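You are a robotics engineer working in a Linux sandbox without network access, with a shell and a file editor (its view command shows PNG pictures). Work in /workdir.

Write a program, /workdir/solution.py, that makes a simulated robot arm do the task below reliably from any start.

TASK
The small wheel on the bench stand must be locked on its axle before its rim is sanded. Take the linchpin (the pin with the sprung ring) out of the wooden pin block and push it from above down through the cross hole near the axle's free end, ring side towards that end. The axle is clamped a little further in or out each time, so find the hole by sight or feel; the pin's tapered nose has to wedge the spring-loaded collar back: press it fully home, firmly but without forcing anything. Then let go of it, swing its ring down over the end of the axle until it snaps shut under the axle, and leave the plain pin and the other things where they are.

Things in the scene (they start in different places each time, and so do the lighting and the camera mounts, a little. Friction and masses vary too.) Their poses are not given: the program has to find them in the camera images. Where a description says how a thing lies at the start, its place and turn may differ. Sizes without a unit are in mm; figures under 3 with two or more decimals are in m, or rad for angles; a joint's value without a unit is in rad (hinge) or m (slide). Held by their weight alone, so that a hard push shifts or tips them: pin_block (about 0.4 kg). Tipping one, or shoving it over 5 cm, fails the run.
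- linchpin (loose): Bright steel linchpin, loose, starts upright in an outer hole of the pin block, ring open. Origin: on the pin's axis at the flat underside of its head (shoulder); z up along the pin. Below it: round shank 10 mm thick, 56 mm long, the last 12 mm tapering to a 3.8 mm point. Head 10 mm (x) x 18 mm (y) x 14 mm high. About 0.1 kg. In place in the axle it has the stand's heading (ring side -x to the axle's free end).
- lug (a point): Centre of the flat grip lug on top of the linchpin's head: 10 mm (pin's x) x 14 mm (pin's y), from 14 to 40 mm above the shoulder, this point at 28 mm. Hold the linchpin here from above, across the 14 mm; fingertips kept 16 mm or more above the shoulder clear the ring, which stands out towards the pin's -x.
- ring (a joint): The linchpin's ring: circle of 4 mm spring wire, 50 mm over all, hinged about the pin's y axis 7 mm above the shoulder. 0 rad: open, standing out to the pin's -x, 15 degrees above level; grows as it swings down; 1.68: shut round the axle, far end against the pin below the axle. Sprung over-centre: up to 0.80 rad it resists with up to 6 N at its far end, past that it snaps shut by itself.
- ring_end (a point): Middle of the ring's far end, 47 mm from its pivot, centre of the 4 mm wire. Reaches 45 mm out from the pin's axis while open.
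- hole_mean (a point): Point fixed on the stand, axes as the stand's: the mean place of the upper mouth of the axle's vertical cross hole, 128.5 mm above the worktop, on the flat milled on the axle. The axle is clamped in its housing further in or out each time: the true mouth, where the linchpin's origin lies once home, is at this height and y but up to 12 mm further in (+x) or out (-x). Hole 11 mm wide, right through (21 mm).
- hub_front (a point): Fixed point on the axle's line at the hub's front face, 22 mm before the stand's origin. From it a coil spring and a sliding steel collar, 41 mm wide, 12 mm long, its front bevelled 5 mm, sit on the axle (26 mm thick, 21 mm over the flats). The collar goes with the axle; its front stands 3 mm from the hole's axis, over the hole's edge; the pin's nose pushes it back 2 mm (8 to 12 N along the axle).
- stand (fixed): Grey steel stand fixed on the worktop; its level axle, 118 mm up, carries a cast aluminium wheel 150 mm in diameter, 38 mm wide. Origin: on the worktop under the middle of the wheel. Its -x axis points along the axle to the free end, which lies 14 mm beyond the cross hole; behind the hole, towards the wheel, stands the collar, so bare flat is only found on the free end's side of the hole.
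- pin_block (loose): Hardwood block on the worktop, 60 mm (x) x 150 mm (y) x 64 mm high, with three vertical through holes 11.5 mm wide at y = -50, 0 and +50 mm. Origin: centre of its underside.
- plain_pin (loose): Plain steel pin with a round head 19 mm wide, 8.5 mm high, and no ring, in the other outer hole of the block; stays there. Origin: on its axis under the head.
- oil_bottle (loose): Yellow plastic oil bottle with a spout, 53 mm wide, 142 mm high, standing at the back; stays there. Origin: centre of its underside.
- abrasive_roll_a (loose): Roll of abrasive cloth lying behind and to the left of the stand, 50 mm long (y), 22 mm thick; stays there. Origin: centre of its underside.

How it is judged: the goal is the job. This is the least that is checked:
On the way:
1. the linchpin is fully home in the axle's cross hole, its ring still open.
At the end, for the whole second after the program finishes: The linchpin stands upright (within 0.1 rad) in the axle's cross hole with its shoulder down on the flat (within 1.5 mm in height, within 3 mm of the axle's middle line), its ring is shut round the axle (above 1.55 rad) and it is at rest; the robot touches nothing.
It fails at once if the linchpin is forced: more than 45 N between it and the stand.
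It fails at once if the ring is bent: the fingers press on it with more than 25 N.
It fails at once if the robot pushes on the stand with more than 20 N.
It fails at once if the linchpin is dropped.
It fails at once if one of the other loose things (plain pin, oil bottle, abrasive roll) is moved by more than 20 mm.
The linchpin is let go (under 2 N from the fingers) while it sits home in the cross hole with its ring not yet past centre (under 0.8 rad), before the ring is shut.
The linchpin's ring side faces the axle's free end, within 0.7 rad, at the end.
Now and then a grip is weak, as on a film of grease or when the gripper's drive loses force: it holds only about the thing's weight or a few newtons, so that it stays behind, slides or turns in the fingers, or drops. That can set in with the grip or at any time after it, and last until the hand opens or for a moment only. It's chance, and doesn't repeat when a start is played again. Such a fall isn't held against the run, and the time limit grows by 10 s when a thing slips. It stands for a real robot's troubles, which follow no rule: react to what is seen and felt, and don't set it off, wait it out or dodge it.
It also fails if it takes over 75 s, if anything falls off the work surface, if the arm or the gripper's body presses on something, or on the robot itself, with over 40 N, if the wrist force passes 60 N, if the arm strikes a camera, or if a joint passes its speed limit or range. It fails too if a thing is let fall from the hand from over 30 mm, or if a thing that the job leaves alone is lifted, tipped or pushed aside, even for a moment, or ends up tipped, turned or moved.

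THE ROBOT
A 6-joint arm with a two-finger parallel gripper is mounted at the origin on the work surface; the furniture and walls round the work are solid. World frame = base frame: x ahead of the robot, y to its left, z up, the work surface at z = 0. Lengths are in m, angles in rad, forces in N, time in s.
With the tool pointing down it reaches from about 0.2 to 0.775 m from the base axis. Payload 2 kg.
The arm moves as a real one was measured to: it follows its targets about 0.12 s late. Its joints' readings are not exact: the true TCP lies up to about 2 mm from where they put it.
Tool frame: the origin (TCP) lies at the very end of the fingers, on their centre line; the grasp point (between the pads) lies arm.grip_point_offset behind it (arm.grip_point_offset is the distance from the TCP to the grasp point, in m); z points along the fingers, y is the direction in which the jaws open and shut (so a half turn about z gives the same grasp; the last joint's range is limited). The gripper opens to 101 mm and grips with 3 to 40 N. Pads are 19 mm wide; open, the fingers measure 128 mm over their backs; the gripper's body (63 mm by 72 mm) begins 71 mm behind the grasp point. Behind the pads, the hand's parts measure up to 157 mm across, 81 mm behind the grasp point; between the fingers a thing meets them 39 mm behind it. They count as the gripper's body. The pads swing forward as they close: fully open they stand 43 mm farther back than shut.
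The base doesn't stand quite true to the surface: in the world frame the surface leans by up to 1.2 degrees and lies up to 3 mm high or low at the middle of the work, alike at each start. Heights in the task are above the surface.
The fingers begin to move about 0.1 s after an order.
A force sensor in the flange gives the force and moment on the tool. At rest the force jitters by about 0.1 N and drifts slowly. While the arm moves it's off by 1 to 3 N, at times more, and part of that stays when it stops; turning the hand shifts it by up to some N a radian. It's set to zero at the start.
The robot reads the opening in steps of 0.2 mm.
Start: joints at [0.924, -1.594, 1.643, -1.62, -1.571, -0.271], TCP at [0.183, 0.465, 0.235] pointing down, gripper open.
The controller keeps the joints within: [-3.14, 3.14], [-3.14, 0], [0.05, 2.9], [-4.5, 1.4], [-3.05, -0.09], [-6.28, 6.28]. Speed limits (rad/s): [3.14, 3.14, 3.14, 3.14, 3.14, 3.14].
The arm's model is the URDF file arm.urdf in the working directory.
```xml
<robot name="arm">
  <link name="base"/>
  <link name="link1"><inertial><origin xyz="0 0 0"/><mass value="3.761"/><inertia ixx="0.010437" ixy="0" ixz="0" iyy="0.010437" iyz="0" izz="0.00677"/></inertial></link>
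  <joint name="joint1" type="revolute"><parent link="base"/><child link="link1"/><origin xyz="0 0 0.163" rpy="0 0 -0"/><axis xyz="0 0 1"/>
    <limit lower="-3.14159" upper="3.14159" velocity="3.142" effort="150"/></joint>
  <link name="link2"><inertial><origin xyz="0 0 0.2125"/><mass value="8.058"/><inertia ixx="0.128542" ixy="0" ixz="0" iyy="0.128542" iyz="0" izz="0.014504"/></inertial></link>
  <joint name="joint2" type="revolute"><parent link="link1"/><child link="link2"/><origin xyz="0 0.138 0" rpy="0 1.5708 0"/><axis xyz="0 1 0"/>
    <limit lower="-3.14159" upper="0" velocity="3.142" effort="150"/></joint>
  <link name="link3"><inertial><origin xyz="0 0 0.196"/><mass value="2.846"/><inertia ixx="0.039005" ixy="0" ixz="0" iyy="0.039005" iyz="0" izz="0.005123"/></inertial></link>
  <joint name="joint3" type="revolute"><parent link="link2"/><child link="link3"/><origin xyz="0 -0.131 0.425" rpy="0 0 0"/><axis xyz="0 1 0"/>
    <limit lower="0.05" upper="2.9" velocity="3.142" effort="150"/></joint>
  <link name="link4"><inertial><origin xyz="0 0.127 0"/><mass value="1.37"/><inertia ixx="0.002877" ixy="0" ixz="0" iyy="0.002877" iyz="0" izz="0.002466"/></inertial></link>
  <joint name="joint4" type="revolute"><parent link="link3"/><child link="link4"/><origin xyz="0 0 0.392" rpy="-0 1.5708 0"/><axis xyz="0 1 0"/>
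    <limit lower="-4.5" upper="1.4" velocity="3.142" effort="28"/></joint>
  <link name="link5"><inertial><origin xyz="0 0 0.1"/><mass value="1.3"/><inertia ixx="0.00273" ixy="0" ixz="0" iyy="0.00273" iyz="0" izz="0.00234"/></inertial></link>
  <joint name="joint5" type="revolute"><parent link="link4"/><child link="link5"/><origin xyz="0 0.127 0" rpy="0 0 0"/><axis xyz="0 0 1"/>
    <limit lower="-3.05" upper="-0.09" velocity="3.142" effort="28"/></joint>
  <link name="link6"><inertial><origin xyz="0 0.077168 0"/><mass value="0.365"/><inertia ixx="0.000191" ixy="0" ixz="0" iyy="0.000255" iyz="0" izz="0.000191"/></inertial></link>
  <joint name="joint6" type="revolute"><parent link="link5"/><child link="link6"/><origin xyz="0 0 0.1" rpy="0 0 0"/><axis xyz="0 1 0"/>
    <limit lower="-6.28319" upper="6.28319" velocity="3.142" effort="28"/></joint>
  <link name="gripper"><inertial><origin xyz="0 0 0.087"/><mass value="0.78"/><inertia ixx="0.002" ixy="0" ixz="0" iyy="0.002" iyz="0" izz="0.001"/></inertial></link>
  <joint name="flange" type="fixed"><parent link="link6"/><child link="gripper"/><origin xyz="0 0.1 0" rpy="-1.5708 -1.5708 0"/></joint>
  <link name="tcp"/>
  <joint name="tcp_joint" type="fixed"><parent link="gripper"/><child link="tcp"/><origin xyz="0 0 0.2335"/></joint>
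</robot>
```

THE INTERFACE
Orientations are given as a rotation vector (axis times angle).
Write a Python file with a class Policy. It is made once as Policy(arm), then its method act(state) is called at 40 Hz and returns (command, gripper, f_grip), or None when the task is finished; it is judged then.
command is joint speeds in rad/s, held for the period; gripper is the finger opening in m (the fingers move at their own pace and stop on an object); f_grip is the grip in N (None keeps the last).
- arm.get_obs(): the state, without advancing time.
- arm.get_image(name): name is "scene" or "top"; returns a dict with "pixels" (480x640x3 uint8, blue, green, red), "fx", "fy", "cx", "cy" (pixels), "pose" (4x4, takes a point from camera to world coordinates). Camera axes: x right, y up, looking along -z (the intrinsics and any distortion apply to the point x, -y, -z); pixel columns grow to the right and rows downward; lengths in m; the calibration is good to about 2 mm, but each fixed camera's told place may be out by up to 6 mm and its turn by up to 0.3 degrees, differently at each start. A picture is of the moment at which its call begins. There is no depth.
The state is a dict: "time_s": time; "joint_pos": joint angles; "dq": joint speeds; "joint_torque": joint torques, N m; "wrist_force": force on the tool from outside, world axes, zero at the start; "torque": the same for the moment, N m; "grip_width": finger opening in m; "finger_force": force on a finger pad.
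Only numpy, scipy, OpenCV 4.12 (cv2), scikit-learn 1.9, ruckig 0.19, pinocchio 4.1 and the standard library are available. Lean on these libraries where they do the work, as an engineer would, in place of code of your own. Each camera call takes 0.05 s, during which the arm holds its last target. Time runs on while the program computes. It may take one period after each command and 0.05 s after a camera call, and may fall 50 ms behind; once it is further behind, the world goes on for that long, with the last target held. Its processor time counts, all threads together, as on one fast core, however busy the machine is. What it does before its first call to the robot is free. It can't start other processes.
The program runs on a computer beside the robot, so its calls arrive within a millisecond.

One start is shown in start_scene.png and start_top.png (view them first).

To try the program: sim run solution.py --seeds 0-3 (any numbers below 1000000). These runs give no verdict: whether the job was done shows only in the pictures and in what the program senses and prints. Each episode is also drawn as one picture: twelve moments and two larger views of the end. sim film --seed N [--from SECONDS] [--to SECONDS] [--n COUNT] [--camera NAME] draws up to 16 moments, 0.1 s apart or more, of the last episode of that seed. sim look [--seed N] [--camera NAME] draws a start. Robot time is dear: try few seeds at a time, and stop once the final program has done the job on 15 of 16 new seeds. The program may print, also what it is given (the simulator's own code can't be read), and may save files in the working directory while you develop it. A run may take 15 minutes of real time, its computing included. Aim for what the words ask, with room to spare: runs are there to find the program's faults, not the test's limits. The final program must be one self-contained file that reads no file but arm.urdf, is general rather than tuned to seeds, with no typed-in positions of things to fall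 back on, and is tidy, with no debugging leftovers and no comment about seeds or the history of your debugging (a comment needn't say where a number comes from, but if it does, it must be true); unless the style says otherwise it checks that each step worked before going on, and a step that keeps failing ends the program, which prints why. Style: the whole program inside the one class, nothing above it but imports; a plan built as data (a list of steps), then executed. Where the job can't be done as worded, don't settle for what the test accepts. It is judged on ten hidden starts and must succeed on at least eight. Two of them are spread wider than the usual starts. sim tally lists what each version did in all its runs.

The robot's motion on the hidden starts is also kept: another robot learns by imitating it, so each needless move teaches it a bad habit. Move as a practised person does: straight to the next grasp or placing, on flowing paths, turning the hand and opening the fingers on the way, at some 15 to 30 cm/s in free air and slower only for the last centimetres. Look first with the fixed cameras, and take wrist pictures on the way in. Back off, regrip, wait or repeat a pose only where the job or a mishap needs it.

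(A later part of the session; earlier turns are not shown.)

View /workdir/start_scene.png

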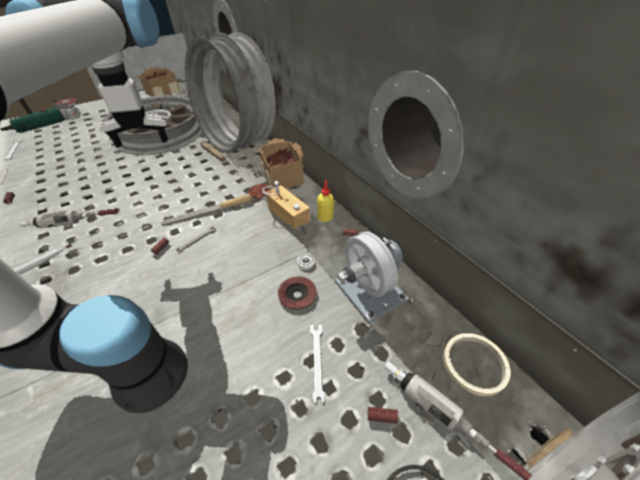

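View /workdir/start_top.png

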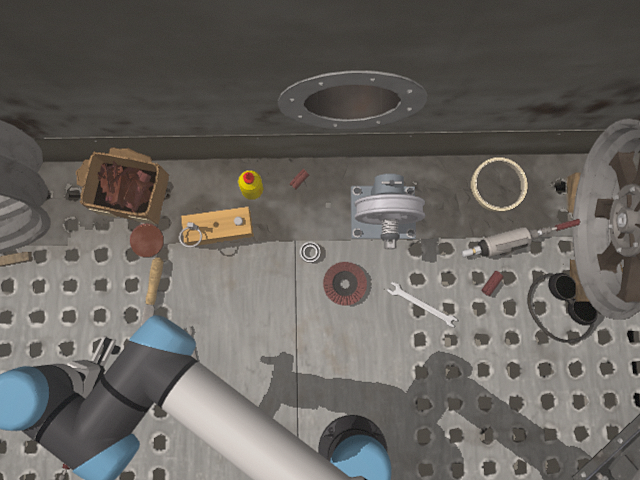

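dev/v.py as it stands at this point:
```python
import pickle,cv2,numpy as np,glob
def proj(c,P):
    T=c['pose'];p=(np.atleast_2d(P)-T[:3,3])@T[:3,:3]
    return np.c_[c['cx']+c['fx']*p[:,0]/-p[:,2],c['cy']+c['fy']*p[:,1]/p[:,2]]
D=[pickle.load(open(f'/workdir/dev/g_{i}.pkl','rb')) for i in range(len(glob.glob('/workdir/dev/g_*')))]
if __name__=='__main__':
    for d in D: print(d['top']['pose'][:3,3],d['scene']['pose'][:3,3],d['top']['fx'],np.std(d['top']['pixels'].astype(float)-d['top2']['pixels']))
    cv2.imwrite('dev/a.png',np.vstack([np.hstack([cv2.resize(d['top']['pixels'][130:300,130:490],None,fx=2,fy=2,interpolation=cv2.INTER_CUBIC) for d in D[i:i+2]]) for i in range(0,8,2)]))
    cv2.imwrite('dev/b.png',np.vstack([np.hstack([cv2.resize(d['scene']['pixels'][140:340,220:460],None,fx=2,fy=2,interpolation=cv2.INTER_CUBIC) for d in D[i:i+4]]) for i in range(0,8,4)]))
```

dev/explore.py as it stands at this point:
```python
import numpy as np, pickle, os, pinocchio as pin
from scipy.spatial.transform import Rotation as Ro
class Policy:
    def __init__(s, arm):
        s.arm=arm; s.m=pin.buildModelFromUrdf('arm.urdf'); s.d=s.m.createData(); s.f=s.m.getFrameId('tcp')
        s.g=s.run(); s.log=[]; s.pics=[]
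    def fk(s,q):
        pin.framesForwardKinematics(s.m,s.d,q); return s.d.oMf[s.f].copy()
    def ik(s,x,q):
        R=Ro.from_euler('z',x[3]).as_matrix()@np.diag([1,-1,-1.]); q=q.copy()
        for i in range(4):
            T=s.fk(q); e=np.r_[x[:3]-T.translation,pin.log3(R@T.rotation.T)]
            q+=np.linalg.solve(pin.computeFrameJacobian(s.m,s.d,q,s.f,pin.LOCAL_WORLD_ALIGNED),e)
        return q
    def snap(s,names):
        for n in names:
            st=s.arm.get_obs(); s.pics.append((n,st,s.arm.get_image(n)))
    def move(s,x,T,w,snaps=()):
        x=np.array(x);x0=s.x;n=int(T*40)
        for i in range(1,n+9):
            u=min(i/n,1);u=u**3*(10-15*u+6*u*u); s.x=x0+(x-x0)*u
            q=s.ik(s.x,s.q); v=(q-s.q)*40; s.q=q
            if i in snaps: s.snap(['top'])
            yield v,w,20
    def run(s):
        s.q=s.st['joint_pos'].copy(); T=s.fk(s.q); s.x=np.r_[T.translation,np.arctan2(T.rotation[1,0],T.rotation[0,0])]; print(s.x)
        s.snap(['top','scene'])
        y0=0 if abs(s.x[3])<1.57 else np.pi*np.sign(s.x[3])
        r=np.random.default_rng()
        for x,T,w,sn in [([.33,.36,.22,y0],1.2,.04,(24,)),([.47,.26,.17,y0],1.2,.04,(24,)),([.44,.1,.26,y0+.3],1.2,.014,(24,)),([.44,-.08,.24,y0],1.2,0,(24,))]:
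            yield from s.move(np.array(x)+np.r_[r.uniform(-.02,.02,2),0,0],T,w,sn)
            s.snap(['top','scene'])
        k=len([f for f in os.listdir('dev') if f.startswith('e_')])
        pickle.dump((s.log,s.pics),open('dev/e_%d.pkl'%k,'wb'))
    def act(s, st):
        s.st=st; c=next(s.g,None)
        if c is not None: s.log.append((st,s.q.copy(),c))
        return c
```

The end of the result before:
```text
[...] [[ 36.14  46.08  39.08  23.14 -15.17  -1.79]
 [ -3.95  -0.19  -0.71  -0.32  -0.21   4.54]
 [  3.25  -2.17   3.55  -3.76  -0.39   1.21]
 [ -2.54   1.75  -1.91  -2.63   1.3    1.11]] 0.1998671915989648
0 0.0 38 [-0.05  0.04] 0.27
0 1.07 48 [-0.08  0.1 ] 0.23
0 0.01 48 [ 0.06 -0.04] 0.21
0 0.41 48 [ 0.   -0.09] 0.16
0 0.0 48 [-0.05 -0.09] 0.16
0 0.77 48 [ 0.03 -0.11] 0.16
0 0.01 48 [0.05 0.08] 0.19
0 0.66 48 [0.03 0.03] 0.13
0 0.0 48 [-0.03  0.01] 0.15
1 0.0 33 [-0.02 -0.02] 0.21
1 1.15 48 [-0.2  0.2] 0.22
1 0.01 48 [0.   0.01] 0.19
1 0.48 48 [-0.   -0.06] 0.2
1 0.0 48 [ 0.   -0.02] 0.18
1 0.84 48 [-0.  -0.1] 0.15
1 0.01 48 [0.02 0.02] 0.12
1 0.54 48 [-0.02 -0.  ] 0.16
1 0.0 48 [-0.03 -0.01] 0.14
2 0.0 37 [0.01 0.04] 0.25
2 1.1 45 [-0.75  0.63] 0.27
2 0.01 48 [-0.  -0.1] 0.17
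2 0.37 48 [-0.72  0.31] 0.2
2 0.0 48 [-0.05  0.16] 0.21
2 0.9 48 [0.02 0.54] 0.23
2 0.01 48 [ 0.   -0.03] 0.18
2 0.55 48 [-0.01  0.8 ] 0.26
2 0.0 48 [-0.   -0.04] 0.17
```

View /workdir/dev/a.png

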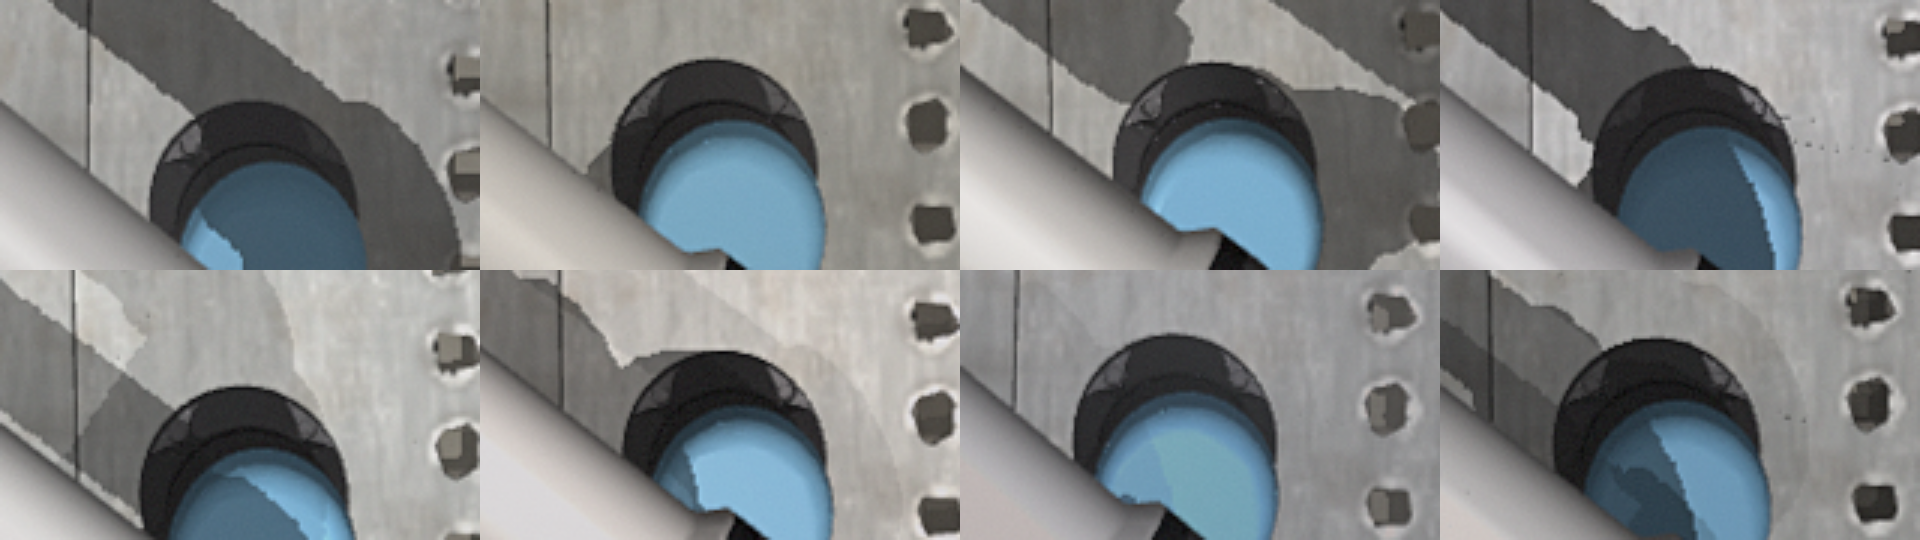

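```bash
cd /workdir/dev; cat > vis.py <<'E'
import cv2, numpy as np
from scipy.ndimage import map_coordinates
from scipy.optimize import minimize
class V:
    def surface(self,p): return 0.0
    @staticmethod
    def project(cam, pts):
        p = (pts - cam["pose"][:3, 3]) @ cam["pose"][:3, :3]
        return np.stack([cam["cx"] - cam["fx"] * p[..., 0] / p[..., 2], cam["cy"] + cam["fy"] * p[..., 1] / p[..., 2]], -1)
    def unproject(self, cam, uv, height):
        ray = cam["pose"][:3, :3] @ [(uv[0] - cam["cx"]) / cam["fx"], (cam["cy"] - uv[1]) / cam["fy"], -1]
        p = eye = cam["pose"][:3, 3]
        for _ in range(3):
            p = eye + ray * (self.surface(p) + height - eye[2]) / ray[2]
        return p
    def place(self, pose, height, pts):
        c, s = np.cos(pose[2]), np.sin(pose[2])
        p = pts @ np.array([[c, s, 0], [-s, c, 0], [0, 0, 1]]) + [pose[0], pose[1], height]
        p[..., 2] += self.surface(p)
        return p
    def sample(self, cam, image, pts):
        uv = self.project(cam, pts)
        return map_coordinates(image, [uv[..., 1], uv[..., 0]], order=1, mode="nearest")
    @staticmethod
    def grid(*axes):
        return np.stack(np.meshgrid(*axes, indexing="ij"), -1).reshape(-1, len(axes))
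    @staticmethod
    def climb(score, start, steps):
        start = np.asarray(start, float); steps=np.asarray(steps)
        n=len(start)
        r = minimize(lambda u: -score(start + u * steps), np.zeros(n), method="Nelder-Mead", options=dict(initial_simplex=np.r_[np.zeros((1,n)), np.eye(n)], xatol=0.03, fatol=1))
        return start + r.x * steps, -r.fun
    def find_block(self, cam):
        bgr = cam["pixels"].astype(np.float32)
        wood = cv2.GaussianBlur(bgr[..., 2] - bgr[..., 0], (0, 0), 0.6)
        mask = cv2.inRange(cv2.cvtColor(cam["pixels"], cv2.COLOR_BGR2HSV), (9, 75, 110), (27, 200, 255))
        mask = cv2.morphologyEx(mask, cv2.MORPH_CLOSE, np.ones((3, 3)))
        t = np.linspace(-.9, .9, 25)[:, None]
        a = np.linspace(0, 2*np.pi, 16, endpoint=False)
        circle = np.c_[np.cos(a), np.sin(a), 0*a]
        X,Y=np.eye(3)[:2]
        edge = np.vstack([s*.03*X + t*.075*Y for s in (1,-1)] + [s*.075*Y + t*.03*X for s in (1,-1)] + [.00575*circle])
        inward = np.vstack([np.tile(-s*n,(25,1)) for n in (X,Y) for s in (1,-1)] + [circle])
        def contrast(pose):
            return np.mean(self.sample(cam, wood, self.place(pose, .064, edge + .0015*inward)) - self.sample(cam, wood, self.place(pose, .064, edge - .0015*inward)))
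        found = []
        for c in cv2.findContours(mask, cv2.RETR_EXTERNAL, cv2.CHAIN_APPROX_SIMPLE)[0]:
            if 900 < cv2.contourArea(c) < 4500:
                p = np.array([self.unproject(cam, uv, .064)[:2] for uv in cv2.boxPoints(cv2.minAreaRect(c))])
                short = min(p[1]-p[0], p[2]-p[1], key=np.linalg.norm)
                found.append(self.climb(contrast, [*p.mean(0), np.arctan(short[1]/short[0])], [.003,.003,.04]))
        return max(found, key=lambda f: f[1])
    def ring_points(self, angle, radius):
        a = np.linspace(-2.3, 2.3, 40)
        out = .024 + radius*np.cos(a); rise = np.radians(15) - angle
        return np.c_[-out*np.cos(rise), radius*np.sin(a), .007 + out*np.sin(rise)]
    def find_pin(self, cam, block):
        blue = cam["pixels"][..., 0].astype(np.float32)
        rings = np.array([self.ring_points(0, r) for r in (.023, .0185, .0275)])
        def score(pose):
            on, a, b = self.sample(cam, blue, self.place(pose, .064, rings))
            return np.mean(np.clip(on - np.maximum(a, b), -20, 40))
        holes = self.place(block, .064, np.array([[0, .05, 0], [0, -.05, 0]]))
        best = max(([*h[:2], yaw] for h in holes for yaw in np.arange(-np.pi, np.pi, .05)), key=score)
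        yaw,s= self.climb(lambda y: score([*best[:2], y[0]]), best[2:], [.03])
        return np.r_[best[:2], yaw], s
    def find_hole(self, cam):
        grey = cv2.cvtColor(cam["pixels"], cv2.COLOR_BGR2GRAY).astype(np.float32)
        H=.1285
        def shade(x, y):
            step = lambda d: 0.5 + 0.5*np.tanh(d/.0011)
            flat = step(.0077 - abs(y)) * step(x + .0138) * step(.003 - x) * step(np.hypot(x, y) - .0055)
            return flat + .7*step(x - .017)*step(.017 - abs(y))
        xs, ys = np.arange(.25, .75, .002), np.arange(-.45, .45, .002)
        plan = self.sample(cam, grey, self.place([0,0,0], H, self.grid(xs, ys, [0.]))).reshape(len(xs), -1)
        k = np.arange(-15, 16)*.002
        best = np.full((len(xs)-30, len(ys)-30), -1, np.float32); heading = np.zeros_like(best)
        for yaw in np.arange(-1.2, 1.21, .2):
            x, y, _ = self.place([0,0,-yaw], 0, self.grid(k, k, [0.])).T
            mask = (x > -.017) & (x < .027) & (abs(y) < np.where(x > .003, .017, .012))
            ncc = cv2.matchTemplate(plan, shade(x, y).reshape(31,31).astype(np.float32), cv2.TM_CCOEFF_NORMED, mask=mask.reshape(31,31).astype(np.float32))
            better = np.isfinite(ncc) & (ncc > best)
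            best[better], heading[better] = ncc[better], yaw
        peaks = np.argwhere((best == cv2.dilate(best, np.ones((11,11)))))
        peaks = sorted(peaks, key=lambda p: -best[tuple(p)])[:5]
        face = self.grid(np.arange(-.017, .0061, .001), np.arange(-.011, .0111, .001), [0.])
        look = shade(face[:,0], face[:,1])
        def flat(pose): return np.corrcoef(look, self.sample(cam, grey, self.place(pose, H, face)))[0,1]
        a = np.linspace(-1.0, 1.0, 31)
        rim = np.c_[0*a+.019, .075*np.sin(a), .075*np.cos(a) - .0105]
        rims = np.array([rim - [.002,0,0], rim + [.002,0,0]])
        def wheel(pose, reach):
            inside, outside = self.sample(cam, grey, self.place(pose, H, rims + [reach,0,0]))
            return np.mean(np.clip(inside - outside, -30, 60))
        out=[]
        for i, j in peaks:
            pose, s0 = self.climb(flat, [xs[i+15], ys[j+15], heading[i,j]], [.001,.001,.05])
            f = lambda u: wheel([*pose[:2], u[0]], u[1])
            (yaw, reach), s1 = self.climb(f, max(self.grid(pose[2] + np.arange(-.24,.25,.04), np.arange(.05,.1,.003)), key=f), [.02,.001])
            xy, s2 = self.climb(lambda p: flat([*p, yaw]), pose[:2], [.0005,.0005])
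            out.append([*xy,yaw,pose[2],reach,best[i,j],s2,s1])
        return np.array(out)
if __name__=='__main__':
    from v import D; import time
    np.set_printoptions(precision=4,suppress=True,linewidth=150)
    v=V();T=[];F=[]
    for d in D:
        c=d['top'];t=time.process_time();b,s=v.find_block(c);p,s2=v.find_pin(c,b);t1=time.process_time();h=v.find_hole(c);print(b,s,p,s2,t1-t,time.process_time()-t1);print(h[:3])
        g=v.grid(np.linspace(.03,-.03,240),np.linspace(.03,-.03,240),[0.]);gr=c['pixels'][...,1].astype(np.float32)
        F.append(v.sample(c,gr,v.place(h[0],.1285,g)).reshape(240,240))
        T.append(v.sample(c,gr,v.place(p,.104,g)).reshape(240,240))
    im=np.vstack([np.hstack(F),np.hstack(T),np.hstack([np.mean(F,0),np.mean(T,0)]+[F[0]*0]*6)]).astype(np.uint8)
    im[120::240,::3]=255;im[::3,120::240]=255
    cv2.imwrite('a.png',im)
E
python vis.py
```

View /workdir/dev/a.png

```text
[0.5027 0.2353 0.1141] 46.8328742980957 [ 0.497   0.285  -0.2313] 39.76894760131836 0.04532139600000007 0.6601727229999999
[[ 0.5001 -0.1226 -0.3787 -0.3646  0.0782  0.901   0.9611 56.9969]
 [ 0.5411 -0.1771 -0.4329 -0.2236  0.0613  0.7686  0.7396 18.1638]
 [ 0.4283 -0.2776 -1.2558 -1.4043  0.0618  0.7098  0.6263 21.5039]]
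[ 0.4441  0.2321 -0.4511] 49.00463104248047 [ 0.4223  0.1871 -0.4327] 37.919952392578125 0.03999418099999996 0.685780946
[[ 0.4798 -0.0537  0.3414  0.3409  0.0857  0.8469  0.9171 57.5593]
 [ 0.3982  0.2439 -0.4574 -0.3271  0.0475  0.7406  0.4502 57.2406]
 [ 0.5444 -0.0344 -0.1335 -0.2162  0.0537  0.7391  0.5302 15.7298]]
[ 0.5114  0.2448 -0.4535] 47.816627502441406 [ 0.5333  0.2897 -0.6916] 40.0 0.03412244700000011 0.6935757969999998
[[ 0.4974 -0.0785 -0.2978 -0.33    0.0657  0.885   0.9411 57.8145]
 [ 0.4571  0.2551 -0.3286 -0.0806  0.0524  0.7453  0.4279 11.4947]
 [ 0.4301 -0.2782 -1.221  -1.4389  0.0622  0.7135  0.6005 17.7724]]
[ 0.4581  0.2778 -0.01  ] 44.00761032104492 [ 0.4586  0.3278 -0.0369] 27.697093963623047 0.03978470399999967 0.666305999
[[ 0.452  -0.1066  0.0869  0.0588  0.0788  0.8574  0.9338 52.5218]
 [ 0.4534 -0.1278 -0.084  -0.0941  0.0772  0.7556  0.6392 37.3495]
 [ 0.4278 -0.285  -1.1869 -1.2151  0.0611  0.7232  0.6119 17.3072]]
[ 0.5078  0.2267 -0.564 ] 45.753150939941406 [ 0.4811  0.1844 -0.6192] 37.97798538208008 0.04739801099999985 0.6963816099999995
[[ 0.5102 -0.0841 -0.326  -0.3503  0.0669  0.894   0.9724 56.2731]
 [ 0.4155 -0.276  -1.6183 -1.3938  0.06    0.7084  0.6349 18.5949]
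 [ 0.3492 -0.3968  0.0739  0.0978  0.0621  0.7014  0.5439 39.3188]]
[ 0.4033  0.3056 -0.4863] 48.49616241455078 [ 0.4267  0.3498 -0.6496] 25.292631149291992 0.04257011300000002 0.673390565
[[ 0.5123 -0.0445 -0.1725 -0.1624  0.0621  0.8517  0.9563 57.8037]
 [ 0.3518 -0.3968  0.0726 -0.0537  0.0623  0.773   0.596  41.2243]
 [ 0.5634 -0.0122 -0.188  -0.4755  0.0629  0.7634  0.6862 16.2017]]
[ 0.602   0.1506 -0.0769] 35.082244873046875 [0.6058 0.2004 0.1309] 40.0 0.0317268989999997 0.6633522760000004
[[ 0.4313 -0.068  -0.0889 -0.122   0.0727  0.8398  0.9419 47.6907]
 [ 0.424  -0.2834 -1.5701 -1.3536  0.0624  0.7275  0.6437 15.8112]
 [ 0.3578 -0.4064  0.085   0.006   0.0618  0.712   0.5315 33.7851]]
[0.5259 0.3128 0.4555] 53.17961502075195 [0.5479 0.2679 0.3303] 39.87352752685547 0.031138797999999746 0.5796086459999996
[[ 0.498  -0.0224 -0.214  -0.2378  0.0748  0.872   0.9575 52.8836]
 [ 0.3602 -0.398   0.0882 -0.004   0.0616  0.7484  0.5866 29.2824]
 [ 0.4519  0.3271  0.532   0.2824  0.0843  0.7354  0.4138 10.5351]]
```

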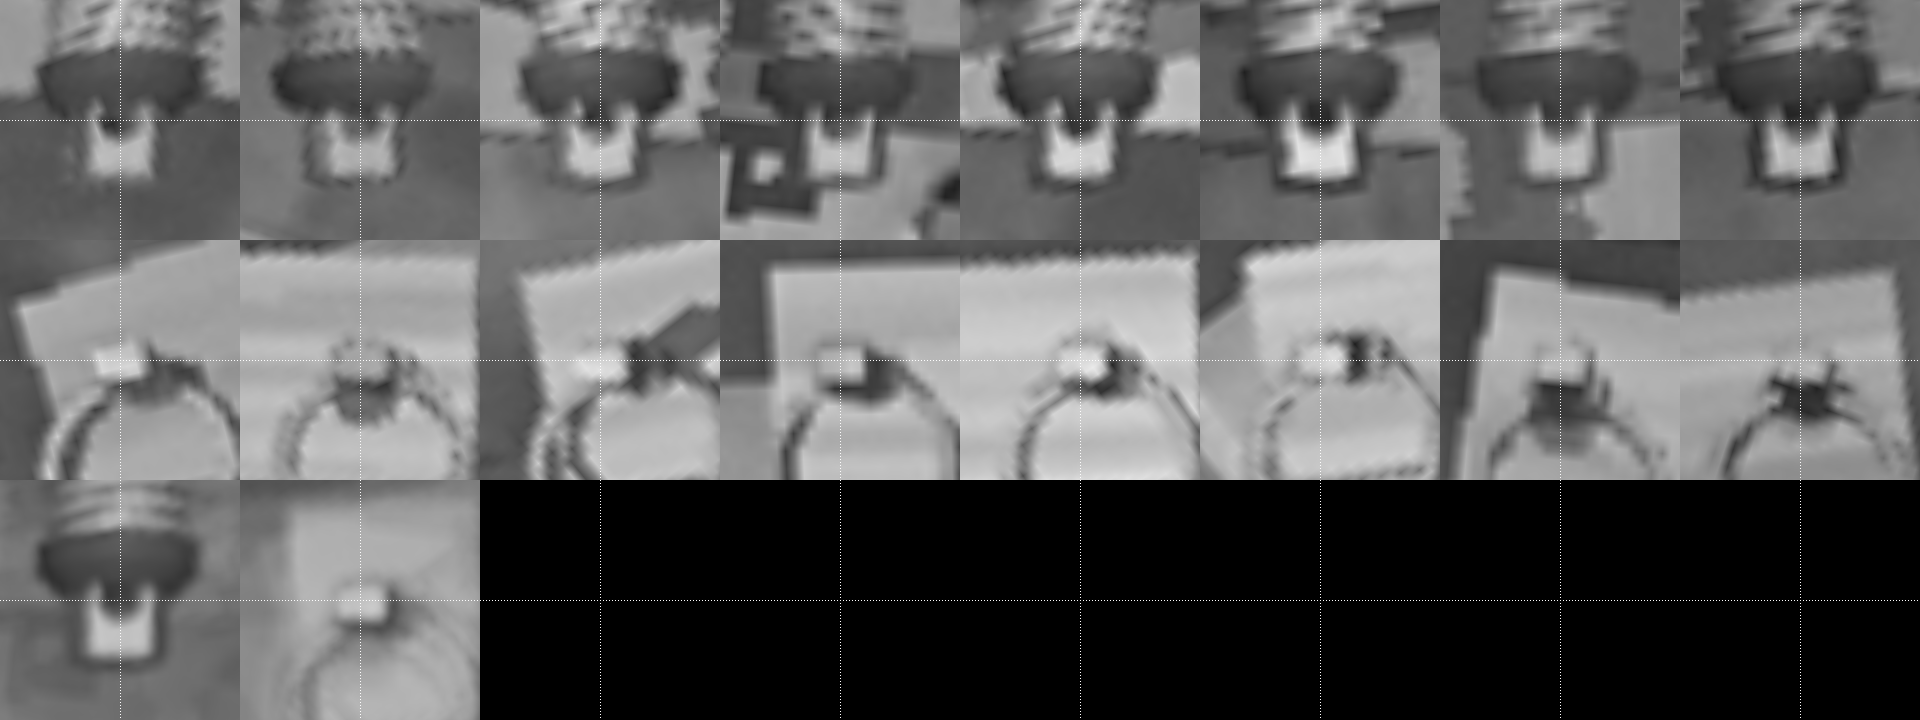

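```bash
cd /workdir; python - <<'E'
s=open('dev/explore.py').read()
a=s.index("        s.snap(['top','scene'])\n        y0"); b=s.index("    def act")
s=s[:a]+'''        for p in [(.42,.33),(.55,.07),(.27,-.05)]:
            yield from s.move([*p,.10 if p[1]>.3 else .17,0],1.2,0)
            yield from s.move([*p,.014,0],.9,0)
            f0=s.st['wrist_force'][2]; rec=[]
            while s.st['wrist_force'][2]-f0<4 and s.x[2]>-.012:
                s.x[2]-=.008/40; q=s.ik(s.x,s.q); v=(q-s.q)*40; s.q=q
                yield v,0,20
                rec.append((s.x[2]*1e3,s.fk(s.st['joint_pos']).translation[2]*1e3,s.st['wrist_force'][2]-f0))
            for i in range(10):
                yield np.zeros(6),0,20
                rec.append((s.x[2]*1e3,s.fk(s.st['joint_pos']).translation[2]*1e3,s.st['wrist_force'][2]-f0))
            print(p,s.st['grip_width'],s.st['finger_force'],np.round(rec[-16:],2).tolist())
            yield from s.move([*p,.16,0],.7,0)
'''+s[b:]
open('dev/touch.py','w').write(s)
E
sim run dev/touch.py --seeds 0
```

```text
seed 0: ran (16.67 s)
  peaks (forces smoothed over 0.04 s; joint_speed as a share of its limit): {'wrist_N': 51.58, 'joint_speed': 0.42}
  printed:
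    [0.18349627 0.46510379 0.23498873 1.19501167]
    (0.42, 0.33) 0.0 9.71061127485882 [[5.0, 5.87, -0.37], [4.8, 5.67, -0.16], [4.6, 5.47, -0.22], [4.4, 5.27, -0.06], [4.2, 5.07, 0.37], [4.0, 4.93, 7.53], [4.0, 4.88, 12.93], [4.0, 4.84, 16.12], [4.0, 4.83, 17.81], [4.0, 4.83, 18.63], [4.0, 4.82, 18.88], [4.0, 4.82, 18.97], [4.0, 4.82, 19.11], [4.0, 4.82, 19.24], [4.0, 4.82, 19.41], [4.0, 4.82, 19.12]]
    (0.55, 0.07) 0.0 8.788518675573869 [[2.2, 3.07, -0.5], [2.0, 2.87, -0.26], [1.8, 2.68, 0.38], [1.6, 2.47, -0.03], [1.4, 2.27, 0.2], [1.2, 2.08, 7.25], [1.2, 2.02, 12.3], [1.2, 2.0, 14.75], [1.2, 1.98, 16.47], [1.2, 1.97, 17.08], [1.2, 1.97, 17.7], [1.2, 1.97, 17.52], [1.2, 1.97, 17.82], [1.2, 1.98, 17.56], [1.2, 1.97, 17.52], [1.2, 1.97, 17.82]]
    (0.27, -0.05) 0.0002 23.429421567125246 [[2.4, 3.27, 0.48], [2.2, 3.07, -0.13], [2.0, 2.87, -0.11], [1.8, 2.67, -0.02], [1.6, 2.47, -0.13], [1.4, 2.3, 13.21], [1.4, 2.23, 26.38], [1.4, 2.19, 34.76], [1.4, 2.16, 40.0], [1.4, 2.15, 42.9], [1.4, 2.15, 44.98], [1.4, 2.14, 46.13], [1.4, 2.14, 46.37], [1.4, 2.14, 46.8], [1.4, 2.14, 47.23], [1.4, 2.14, 47.04]]
seed 0 drawn, picture: /workdir/pics/film_12_0.png
1 run
```

```bash
cd /workdir; cat > solution.py <<'E'
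from collections import Counter, deque

import cv2
import numpy as np
import pinocchio
import ruckig
from scipy.interpolate import BSpline
from scipy.ndimage import map_coordinates
from scipy.optimize import least_squares, minimize
from scipy.spatial.transform import Rotation


class Policy:
    """Moves the linchpin from its block into the axle's cross hole and shuts its ring.

    A pose is (x, y, z, heading) of something that stands square on the worktop.
    Steps and motions are generators: each `yield` lets one control period pass.
    """

    DT = 0.025
    SURFACE = np.array([-0.0044, 0.0086, 0.0041])  # worktop z = a x + b y + c, found by touch
    BLOCK_TOP = 0.064
    FLAT_TOP = 0.1285
    SHANK = 0.056
    LUG_WIDTH = 0.014
    HOLD = 0.021          # fingertips above the pin's shoulder
    OPENING = 0.032
    GRIP = 16.0           # light enough for the lug to slide before the pin is forced

    class Failed(Exception):
        """A step's check did not pass."""

    def __init__(self, arm):
        cv2.setNumThreads(1)
        self.arm = arm
        self.model = pinocchio.buildModelFromUrdf("arm.urdf")
        self.data = self.model.createData()
        self.lean = Rotation.from_rotvec([self.SURFACE[1], -self.SURFACE[0], 0]).as_matrix()
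        self.forces = deque(maxlen=8)
        self.sightings = []
        self.camera_error = np.zeros(6)
        self.q = None
        self.opening, self.grip = self.OPENING, self.GRIP
        self.plan = [
            ("look", self.look),
            ("reach", self.reach),
            ("grasp", self.grasp),
            ("carry", self.carry),
            ("insert", self.insert),
            ("release", self.release),
            ("shut ring", self.shut_ring),
            ("withdraw", self.withdraw),
        ]
        self.run = self.execute()

    # ------------------------------------------------------------------ execution

    def act(self, state):
        self.state = state
        self.forces.append(state["wrist_force"])
        if self.q is None:
            self.q = state["joint_pos"].copy()
            self.target = self.hand()
        if next(self.run, "done") == "done":
            return None
        speeds = np.clip((self.solve(self.target) - self.q) / self.DT, -2.5, 2.5)
        self.q = self.q + speeds * self.DT
        return speeds, self.opening, self.grip

    def execute(self):
        for name, step in self.plan:
            self.stage = name
            try:
                yield from step()
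            except self.Failed as why:
                print(f"{name} failed: {why}")
                return

    def check(self, passed, why):
        if not passed:
            raise self.Failed(why)

    # ------------------------------------------------------------------ steps

    def look(self):
        cam = self.calibrate()
        block = self.find_block(cam)
        self.pin = self.find_pin(cam, block)
        self.hole, self.wheel_gap = self.find_hole(cam)
        yield

    def reach(self):
        goal = lambda: self.shifted(self.pin, z=self.HOLD)
        over = self.shifted(goal(), z=0.10)
        yield from self.glide([(self.target + over) / 2 + [0, 0, 0.01, 0], over, self.shifted(goal(), z=0.012), goal()],
                              goal=goal, cues=[(0.06, self.calibrate)])
        yield from self.wait(0.05)

    def grasp(self):
        self.opening = 0.0
        yield from self.wait(0.1)
        self.calibrate()
        for _ in range(40):
            yield
            if self.state["finger_force"] > 0.7 * self.GRIP:
                break
        self.check(abs(self.state["grip_width"] - self.LUG_WIDTH) < 0.002, "no lug between the fingers")

    def carry(self):
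        goal = lambda: self.shifted(self.hole, z=self.SHANK + self.HOLD + 0.008)
        start, end = self.target.copy(), goal()
        along, across, _ = self.local(self.hole, start[:3])
        crosses_wheel = along * 0.09 / abs(across) > self.wheel_gap - 0.045
        rise = 0.075 if crosses_wheel else 0.04
        down = self.shifted(end, z=rise)
        up = self.shifted(start, z=down[2] - start[2])
        yield from self.glide([self.shifted(start, z=0.06), up, up + 0.3 * (down - up), up + 0.7 * (down - up), down, self.shifted(end, z=0.005), end],
                              goal=goal, end_speed=0.02, cues=[(0.02, self.calibrate)])

    def insert(self):
        home = self.shifted(self.hole, z=self.HOLD)
        normal = self.lean[:, 2]
        for _ in range(8):
            self.target[:3] -= 0.02 * self.DT * normal
            yield
        zero = np.mean(self.forces, axis=0)
        firm = 0
        for _ in range(400):
            force = self.state["wrist_force"] - zero
            left = self.target[2] - home[2]
            speed = np.interp(left, [0.002, 0.012, 0.040, 0.046], [0.006, 0.04, 0.04, 0.015])
            speed *= np.clip((20 - force[2]) / 8, -0.5, 1)
            side = force[:2] - np.clip(force[:2], -1, 1)
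            self.target[:2] += np.clip(0.0006 * side, -0.008, 0.008) * self.DT
            self.target[:3] -= speed * self.DT * normal
            yield
            firm = firm + 1 if force[2] > 16 else 0
            if firm >= 6 or left < -0.004:
                break
        self.check(left < 0.003, "blocked")
        self.seat = self.shifted(self.hand(), z=-self.HOLD)

    def release(self):
        self.opening = 0.026
        while self.state["grip_width"] < 0.019:
            yield

    def shut_ring(self):
        def close():
            self.opening = 0.002
        seat = self.seat
        yield from self.glide([self.shifted(seat, x=-0.01, z=0.036), self.shifted(seat, x=-0.04, z=0.04), self.shifted(seat, x=-0.04, z=0.028)],
                              speed=0.12, end_speed=0.05, cues=[(0.035, close)])
        yield from self.glide([self.shifted(seat, x=-0.04), self.shifted(seat, x=-0.04, z=-0.028)], speed=0.05)

    def withdraw(self):
        yield from self.glide([self.shifted(self.target, x=-0.015, z=0.02), self.shifted(self.target, x=-0.03, z=0.08)])
        yield from self.wait(0.15)

    # ------------------------------------------------------------------ motion

    def frame(self, q, name):
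        pinocchio.framesForwardKinematics(self.model, self.data, q)
        return self.data.oMf[self.model.getFrameId(name)].homogeneous

    def hand(self):
        tcp = self.frame(self.state["joint_pos"], "tcp")
        return np.r_[tcp[:3, 3], np.arctan2(tcp[1, 0], tcp[0, 0])]

    def axes(self, pose):
        c, s = np.cos(pose[3]), np.sin(pose[3])
        return self.lean @ np.array([[c, -s, 0], [s, c, 0], [0, 0, 1]])

    def world(self, pose, points):
        return points @ self.axes(pose).T + pose[:3]

    def local(self, pose, points):
        return (points - pose[:3]) @ self.axes(pose)

    def shifted(self, pose, x=0.0, y=0.0, z=0.0):
        return np.r_[self.world(pose, np.array([x, y, z])), pose[3]]

    def standing(self, x, y, heading, height):
        return np.array([x, y, self.SURFACE @ [x, y, 1] + height, heading])

    def solve(self, pose):
        """Joint angles that put the hand, pointing at the worktop, at the pose."""
        turn = self.axes(pose) @ np.diag([1, -1, -1])
        q = self.q.copy()
        for _ in range(3):
            tcp = self.frame(q, "tcp")
            error = np.r_[pose[:3] - tcp[:3, 3], pinocchio.log3(turn @ tcp[:3, :3].T)]
            jacobian = pinocchio.computeFrameJacobian(
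                self.model, self.data, q, self.model.getFrameId("tcp"), pinocchio.LOCAL_WORLD_ALIGNED)
            q += np.linalg.solve(jacobian, error)
        return q

    def wait(self, seconds):
        for _ in range(round(seconds / self.DT)):
            yield

    def glide(self, corners, speed=0.28, end_speed=0.0, goal=None, cues=()):
        """Follows a spline that rounds the corners and ends on the last.

        `goal` gives the latest estimate of that end; each cue (distance left, action) fires once.
        """
        points = np.array([self.target, *corners])
        knots = np.r_[0, 0, np.linspace(0, 1, len(points) - 1), 1, 1]
        path = BSpline(knots, points, 2)(np.linspace(0, 1, 300))
        arc = np.r_[0, np.cumsum(np.linalg.norm(np.diff(path, axis=0) * [1, 1, 1, 0.05], axis=1))]
        limits, timing = ruckig.InputParameter(1), ruckig.Trajectory(1)
        limits.current_position, limits.target_position = [0.0], [arc[-1]]
        limits.current_velocity, limits.target_velocity = [min(getattr(self, "pace", 0.0), speed)], [end_speed]
        limits.max_velocity, limits.max_acceleration, limits.max_jerk = [speed], [0.6], [4.0]
        ruckig.Ruckig(1).calculate(limits, timing)
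        cues, drift = list(cues), np.zeros(4)
        ticks = int(np.ceil(timing.duration / self.DT))
        for tick in range(1, ticks + 1):
            done = timing.at_time(timing.duration * tick / ticks)[0][0]
            if goal:
                drift += (goal() - points[-1] - drift) * max(0.25, 1 / (ticks + 1 - tick))
            self.target = np.array([np.interp(done, arc, column) for column in path.T]) + drift
            yield
            if cues and arc[-1] - done < cues[0][0]:
                cues.pop(0)[1]()
        self.pace = end_speed

    # ------------------------------------------------------------------ camera calibration

    @staticmethod
    def project(cam, points):
        p = (points - cam["pose"][:3, 3]) @ cam["pose"][:3, :3]
        return np.stack([cam["cx"] - cam["fx"] * p[..., 0] / p[..., 2],
                         cam["cy"] + cam["fy"] * p[..., 1] / p[..., 2]], axis=-1)

    def unproject(self, cam, pixel, height):
        """The point seen at the pixel that lies at this height above the worktop."""
        eye = cam["pose"][:3, 3]
        ray = cam["pose"][:3, :3] @ [(pixel[0] - cam["cx"]) / cam["fx"], (cam["cy"] - pixel[1]) / cam["fy"], -1]
        normal = np.r_[-self.SURFACE[:2], 1]
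        return eye + ray * (self.SURFACE[2] + height - normal @ eye) / (normal @ ray)

    @staticmethod
    def corrected(cam, error):
        """The camera moved by error[:3] mm and turned by error[3:] mrad."""
        pose = cam["pose"].copy()
        pose[:3, 3] += error[:3] / 1000
        pose[:3, :3] = cv2.Rodrigues(error[3:] / 1000)[0] @ pose[:3, :3]
        return dict(cam, pose=pose)

    @staticmethod
    def circle(count):
        angles = np.linspace(0, 2 * np.pi, count, endpoint=False)
        return np.c_[np.cos(angles), np.sin(angles)]

    def sight_cap(self, cam, q):
        """Finds the wrist's blue cap: (its place by the joints, its pixel, weight matrix) or None."""
        normals = self.circle(72)
        c, s = normals.T
        rim = np.c_[0.0361 * c, np.full_like(c, -0.0461), 0.1 + 0.0361 * s]
        skirt = np.c_[0.0391 * c, -0.0231 + 0.0152 * s + 0.0018 * (c * c - s * s), 0.1 + 0.0391 * s]
        link = self.frame(q, "link5")
        points = np.r_[rim, skirt] @ link[:3, :3].T + link[:3, 3]
        outline = self.project(cam, points)
        middle = outline.mean(axis=0)
        blue = cv2.subtract(cam["pixels"][..., 0], cam["pixels"][..., 2], dtype=cv2.CV_32F)
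        radii = np.arange(0.25, 0.8, 0.004) * np.ptp(outline[:, 1])
        rays = middle + normals[:, None] * radii[:, None]
        edge = []
        for normal, profile in zip(normals, map_coordinates(blue, [rays[..., 1], rays[..., 0]], order=1, cval=np.nan)):
            i = np.argmax(profile < 25)
            fall = profile[max(i - 8, 0):i + 7]
            if len(fall) == 15 and np.isfinite(fall).all() and fall[0] - fall[-1] > 22:
                inside = np.clip((fall - fall[-1]) / (fall[0] - fall[-1]), 0, 1).sum() - 0.5
                edge.append(middle + normal * (radii[i - 8] + inside * (radii[1] - radii[0])))
        if len(edge) < 30:
            return None
        beyond = np.array(edge) @ normals.T - (outline @ normals.T).max(axis=0)
        fit = least_squares(lambda shift: (beyond - normals @ shift).max(axis=1), [0.0, 0.0], loss="soft_l1", f_scale=0.3)
        if np.median(np.abs(fit.fun)) > 0.5:
            return None
        place = points.mean(axis=0)
        return place, self.project(cam, place) + fit.x

    def calibrate(self):
        """Takes a top picture, corrects the camera's pose by the wrist seen in it, and with it the things found."""
        q = self.arm.get_obs()["joint_pos"]
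        told = self.arm.get_image("top")
        before = self.corrected(told, self.camera_error)
        sighting = self.sight_cap(before, q)
        if sighting:
            self.sightings.append(sighting)
            places, pixels = map(np.array, zip(*self.sightings))
            self.camera_error = least_squares(
                lambda e: np.r_[(self.project(self.corrected(told, e), places) - pixels).ravel() / 0.3, e / 3],
                self.camera_error, method="lm").x
        cam = self.corrected(told, self.camera_error)
        for name, height in (("pin", self.BLOCK_TOP), ("hole", self.FLAT_TOP)):
            pose = getattr(self, name, None)
            if pose is not None:
                pose[:3] = self.unproject(cam, self.project(before, pose[:3]), height)
        return cam

    # ------------------------------------------------------------------ finding things

    def sample(self, cam, image, pose, points):
        pixels = self.project(cam, self.world(pose, points))
        return map_coordinates(image, [pixels[..., 1], pixels[..., 0]], order=1, mode="nearest")

    @staticmethod
    def grid(*ranges):
        return np.stack(np.meshgrid(*ranges, indexing="ij"), axis=-1).reshape(-1, len(ranges))

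    @staticmethod
    def climb(score, start, steps):
        """The nearest maximum of the score, and the score there."""
        n = len(start)
        options = dict(initial_simplex=np.r_[np.zeros((1, n)), np.eye(n)], xatol=0.05, fatol=np.inf)
        best = minimize(lambda u: -score(start + u * steps), np.zeros(n), method="Nelder-Mead", options=options)
        return start + best.x * steps, -best.fun

    def find_block(self, cam):
        """Pose of the block's top face, from the edges of its wood colour."""
        wood = cv2.subtract(cam["pixels"][..., 2], cam["pixels"][..., 0], dtype=cv2.CV_32F)
        wood = cv2.GaussianBlur(wood, (0, 0), 0.6)
        mask = cv2.inRange(cv2.cvtColor(cam["pixels"], cv2.COLOR_BGR2HSV), (9, 75, 110), (27, 200, 255))
        mask = cv2.morphologyEx(mask, cv2.MORPH_CLOSE, np.ones((3, 3)))
        t = np.linspace(-0.9, 0.9, 25)
        inner, outer = (np.r_[self.grid([-0.03 - d, 0.03 + d], 0.075 * t, [0]),
                              self.grid(0.03 * t, [-0.075 - d, 0.075 + d], [0]),
                              np.c_[(0.00575 - d) * self.circle(16), np.zeros(16)]] for d in (-0.0015, 0.0015))

        def contrast(p):
            pose = self.standing(*p, self.BLOCK_TOP)
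            return np.mean(self.sample(cam, wood, pose, inner) - self.sample(cam, wood, pose, outer))

        fits = []
        for contour in cv2.findContours(mask, cv2.RETR_EXTERNAL, cv2.CHAIN_APPROX_SIMPLE)[0]:
            if 900 < cv2.contourArea(contour) < 4500:
                box = np.array([self.unproject(cam, p, self.BLOCK_TOP)[:2] for p in cv2.boxPoints(cv2.minAreaRect(contour))])
                short = min(box[1] - box[0], box[2] - box[1], key=np.linalg.norm)
                fits.append(self.climb(contrast, np.r_[box.mean(axis=0), np.arctan2(short[1], short[0])], [0.003, 0.003, 0.04]))
        best, score = max(fits, key=lambda fit: fit[1], default=(None, 0))
        self.check(score > 18, "the pin block is not in sight")
        return self.standing(*best, self.BLOCK_TOP)

    @staticmethod
    def ring_points(angle, radius):
        around = np.linspace(-2.3, 2.3, 40)
        out, rise = 0.024 + radius * np.cos(around), np.radians(15) - angle
        return np.c_[-out * np.cos(rise), radius * np.sin(around), 0.007 + out * np.sin(rise)]

    def find_pin(self, cam, block):
        """Pose of the linchpin: the outer hole, and the heading, at which a bright ring shows."""
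        blue = cam["pixels"][..., 0].astype(np.float32)
        rings = np.array([self.ring_points(0, radius) for radius in (0.023, 0.0185, 0.0275)])

        def ridge(pose):
            wire, inside, outside = self.sample(cam, blue, pose, rings)
            return np.mean(np.clip(wire - np.maximum(inside, outside), -20, 80))

        holes = [self.shifted(block, y=y)[:3] for y in (-0.05, 0.05)]
        pose = max((np.r_[hole, heading] for hole in holes for heading in np.arange(-np.pi, np.pi, 0.04)), key=ridge)
        self.check(ridge(pose) > 10, "the linchpin is not in the block")
        return pose

    @staticmethod
    def axle_shade(x, y):
        """Brightness of the axle from above: a bright flat notched by the hole, the dark collar, the spring."""
        def step(d):
            return 0.5 + 0.5 * np.tanh(d / 0.0011)
        flat = step(0.0077 - abs(y)) * step(x + 0.014) * step(0.003 - x) * step(np.hypot(x, y) - 0.0055)
        return flat + 0.7 * step(x - 0.017) * step(0.017 - abs(y))

    def find_hole(self, cam):
        """Pose of the cross hole's mouth, and its distance from the wheel's middle."""
        grey = cv2.cvtColor(cam["pixels"], cv2.COLOR_BGR2GRAY).astype(np.float32)
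        xs, ys, patch = np.arange(0.2, 0.78, 0.002), np.arange(-0.5, 0.5, 0.002), np.arange(-12, 13) * 0.002
        level = self.standing(0, 0, 0, self.FLAT_TOP)
        plan = self.sample(cam, grey, level, self.grid(xs, ys, [0])).reshape(len(xs), -1)
        headings, matches = np.arange(-1.2, 1.3, 0.3), []
        for heading in headings:
            x, y, _ = self.local(np.r_[0, 0, 0, heading], self.grid(patch, patch, [0])).T.reshape(3, 25, 25)
            mask = (x > -0.017) & (abs(y) < np.where(x > 0.003, 0.017, 0.012))
            matches.append(cv2.matchTemplate(plan, np.float32(self.axle_shade(x, y)), cv2.TM_CCOEFF_NORMED, mask=np.float32(mask)))
        matches = np.nan_to_num(matches, posinf=0)
        match = matches.max(axis=0)
        peaks = sorted(np.argwhere((match == cv2.dilate(match, np.ones((11, 11)))) & (match > 0.5)), key=lambda p: -match[tuple(p)])

        face = self.grid(np.arange(-0.017, 0.0061, 0.001), np.arange(-0.011, 0.0111, 0.001), [0])
        shade = self.axle_shade(face[:, 0], face[:, 1])
        around = np.linspace(-1, 1, 31)
        rim = np.array([np.c_[np.full(31, x), 0.075 * np.sin(around), 0.075 * np.cos(around) - 0.0105] for x in (0.017, 0.021)])

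        def flat_match(p):
            return np.corrcoef(shade, self.sample(cam, grey, self.standing(*p, self.FLAT_TOP), face))[0, 1]

        for i, j in peaks[:8]:
            start = np.array([xs[i + 12], ys[j + 12], headings[matches[:, i, j].argmax()]])
            (x, y, heading), score = self.climb(flat_match, start, [0.001, 0.001, 0.08])

            def rim_contrast(p):
                inside, outside = self.sample(cam, grey, self.standing(x, y, p[0], self.FLAT_TOP), rim + [p[1], 0, 0])
                return np.mean(np.clip(inside - outside, -30, 60))

            if score > 0.78:
                start = max(self.grid(heading + np.arange(-0.2, 0.21, 0.04), np.arange(0.056, 0.094, 0.003)), key=rim_contrast)
                (heading, gap), contrast = self.climb(rim_contrast, start, [0.02, 0.001])
                if contrast > 20:
                    (x, y), _ = self.climb(lambda p: flat_match([*p, heading]), np.array([x, y]), [0.0005, 0.0005])
                    return self.standing(x, y, heading, self.FLAT_TOP), gap
        raise self.Failed("the axle's cross hole is not in sight")
E
cat > dev/wrap.py <<'E'

import pickle, os, time
_P=Policy
class _Arm:
    def __init__(s,a,o): s.a=a; s.o=o; s.grip_point_offset=a.grip_point_offset
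    def get_obs(s): return s.a.get_obs()
    def get_image(s,n):
        st=s.a.get_obs(); c=s.a.get_image(n); s.o._pics.append((n,st,c,getattr(s.o,'stage',''))); return c
class Policy(_P):
    def __init__(s,arm):
        s._pics=[];s._log=[];s._last=None
        super().__init__(_Arm(arm,s))
    def act(s,st):
        c=super().act(st)
        if s.stage!=s._last:
            if EXTRA and s.stage in EXTRA: s.arm.get_image('scene')
            s._last=s.stage
        s._log.append(dict(st,stage=s.stage,target=s.target.copy(),hand=s.hand(),hole=np.copy(getattr(s,'hole',0)),pin=np.copy(getattr(s,'pin',0)),opening=s.opening,err=s.camera_error.copy()))
        if c is None:
            if EXTRA: s.arm.get_image('scene')
            k=len(os.listdir('dev/runs')); pickle.dump((s._log,s._pics),open('dev/runs/%d.pkl'%k,'wb')); print('log',k)
        return c
E
mkdir -p dev/runs; cat > dev/go.sh <<'E'
cd /workdir; (cat solution.py; echo "EXTRA=${2:-()}"; cat dev/wrap.py) > dev/try.py; sim run dev/try.py --seeds $1
E
cat > dev/off.py <<'E'
import sys,time; sys.path.insert(0,'dev'); sys.path.insert(0,'.')
from v import *; from solution import Policy
np.set_printoptions(precision=4,suppress=True,linewidth=150)
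for d in D:
    class A:
        get_obs=lambda s:d['st']
        get_image=lambda s,n:d[n]
    p=Policy(A());t=time.process_time();p.act(d['st']);print(p.pin,p.hole,p.wheel_gap,p.camera_error,time.process_time()-t)
E
python dev/off.py
```

```text
[ 0.4896  0.2833  0.0684 -0.2216] [ 0.4942 -0.1236  0.1294 -0.375 ] 0.07787396240234376 [-2.9733 -0.7156 -0.0466 -0.5874  2.365   1.1633] 0.8337006
[ 0.4248  0.1819  0.0678 -0.4616] [ 0.4826 -0.0578  0.13    0.3439] 0.08534912109375002 [ 1.4957 -1.9002 -1.0776 -1.9173 -1.2708 -0.4203] 0.7781042500000002
[ 0.5277  0.2874  0.0682 -0.7016] [ 0.4931 -0.08    0.1297 -0.2941] 0.06548001861572265 [-2.0835 -0.8686 -0.2508 -0.811   1.6938  0.8709] 0.735591002
[ 0.4581  0.3306  0.0689 -0.0216] [ 0.4518 -0.1033  0.1297  0.0894] 0.07859068298339845 [-0.0423  1.4059  0.6746  1.4105  0.0896 -0.0982] 0.7884270849999999
[ 0.482   0.184   0.0676 -0.6216] [ 0.5116 -0.084   0.1296 -0.3244] 0.06651562500000001 [ 0.7385  0.0465 -0.0549  0.0156 -0.587  -0.2877] 0.790403994
[ 0.4244  0.3507  0.0692 -0.6616] [ 0.5105 -0.0429  0.13   -0.2062] 0.06230810546875001 [-0.7495  0.6962  0.3773  0.7151  0.6351  0.2486] 0.7484275309999999
[0.6069 0.2016 0.0672 0.0984] [ 0.4328 -0.0665  0.1301 -0.089 ] 0.07240082550048829 [ 0.786   0.6362  0.2498  0.6221 -0.628  -0.3579] 0.6790821100000004
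[0.5492 0.2687 0.068  0.3384] [ 0.4997 -0.0208  0.1302 -0.214 ] 0.0744193115234375 [ 0.9591  0.7471  0.2531  0.6839 -0.736  -0.419 ] 0.714503584
```

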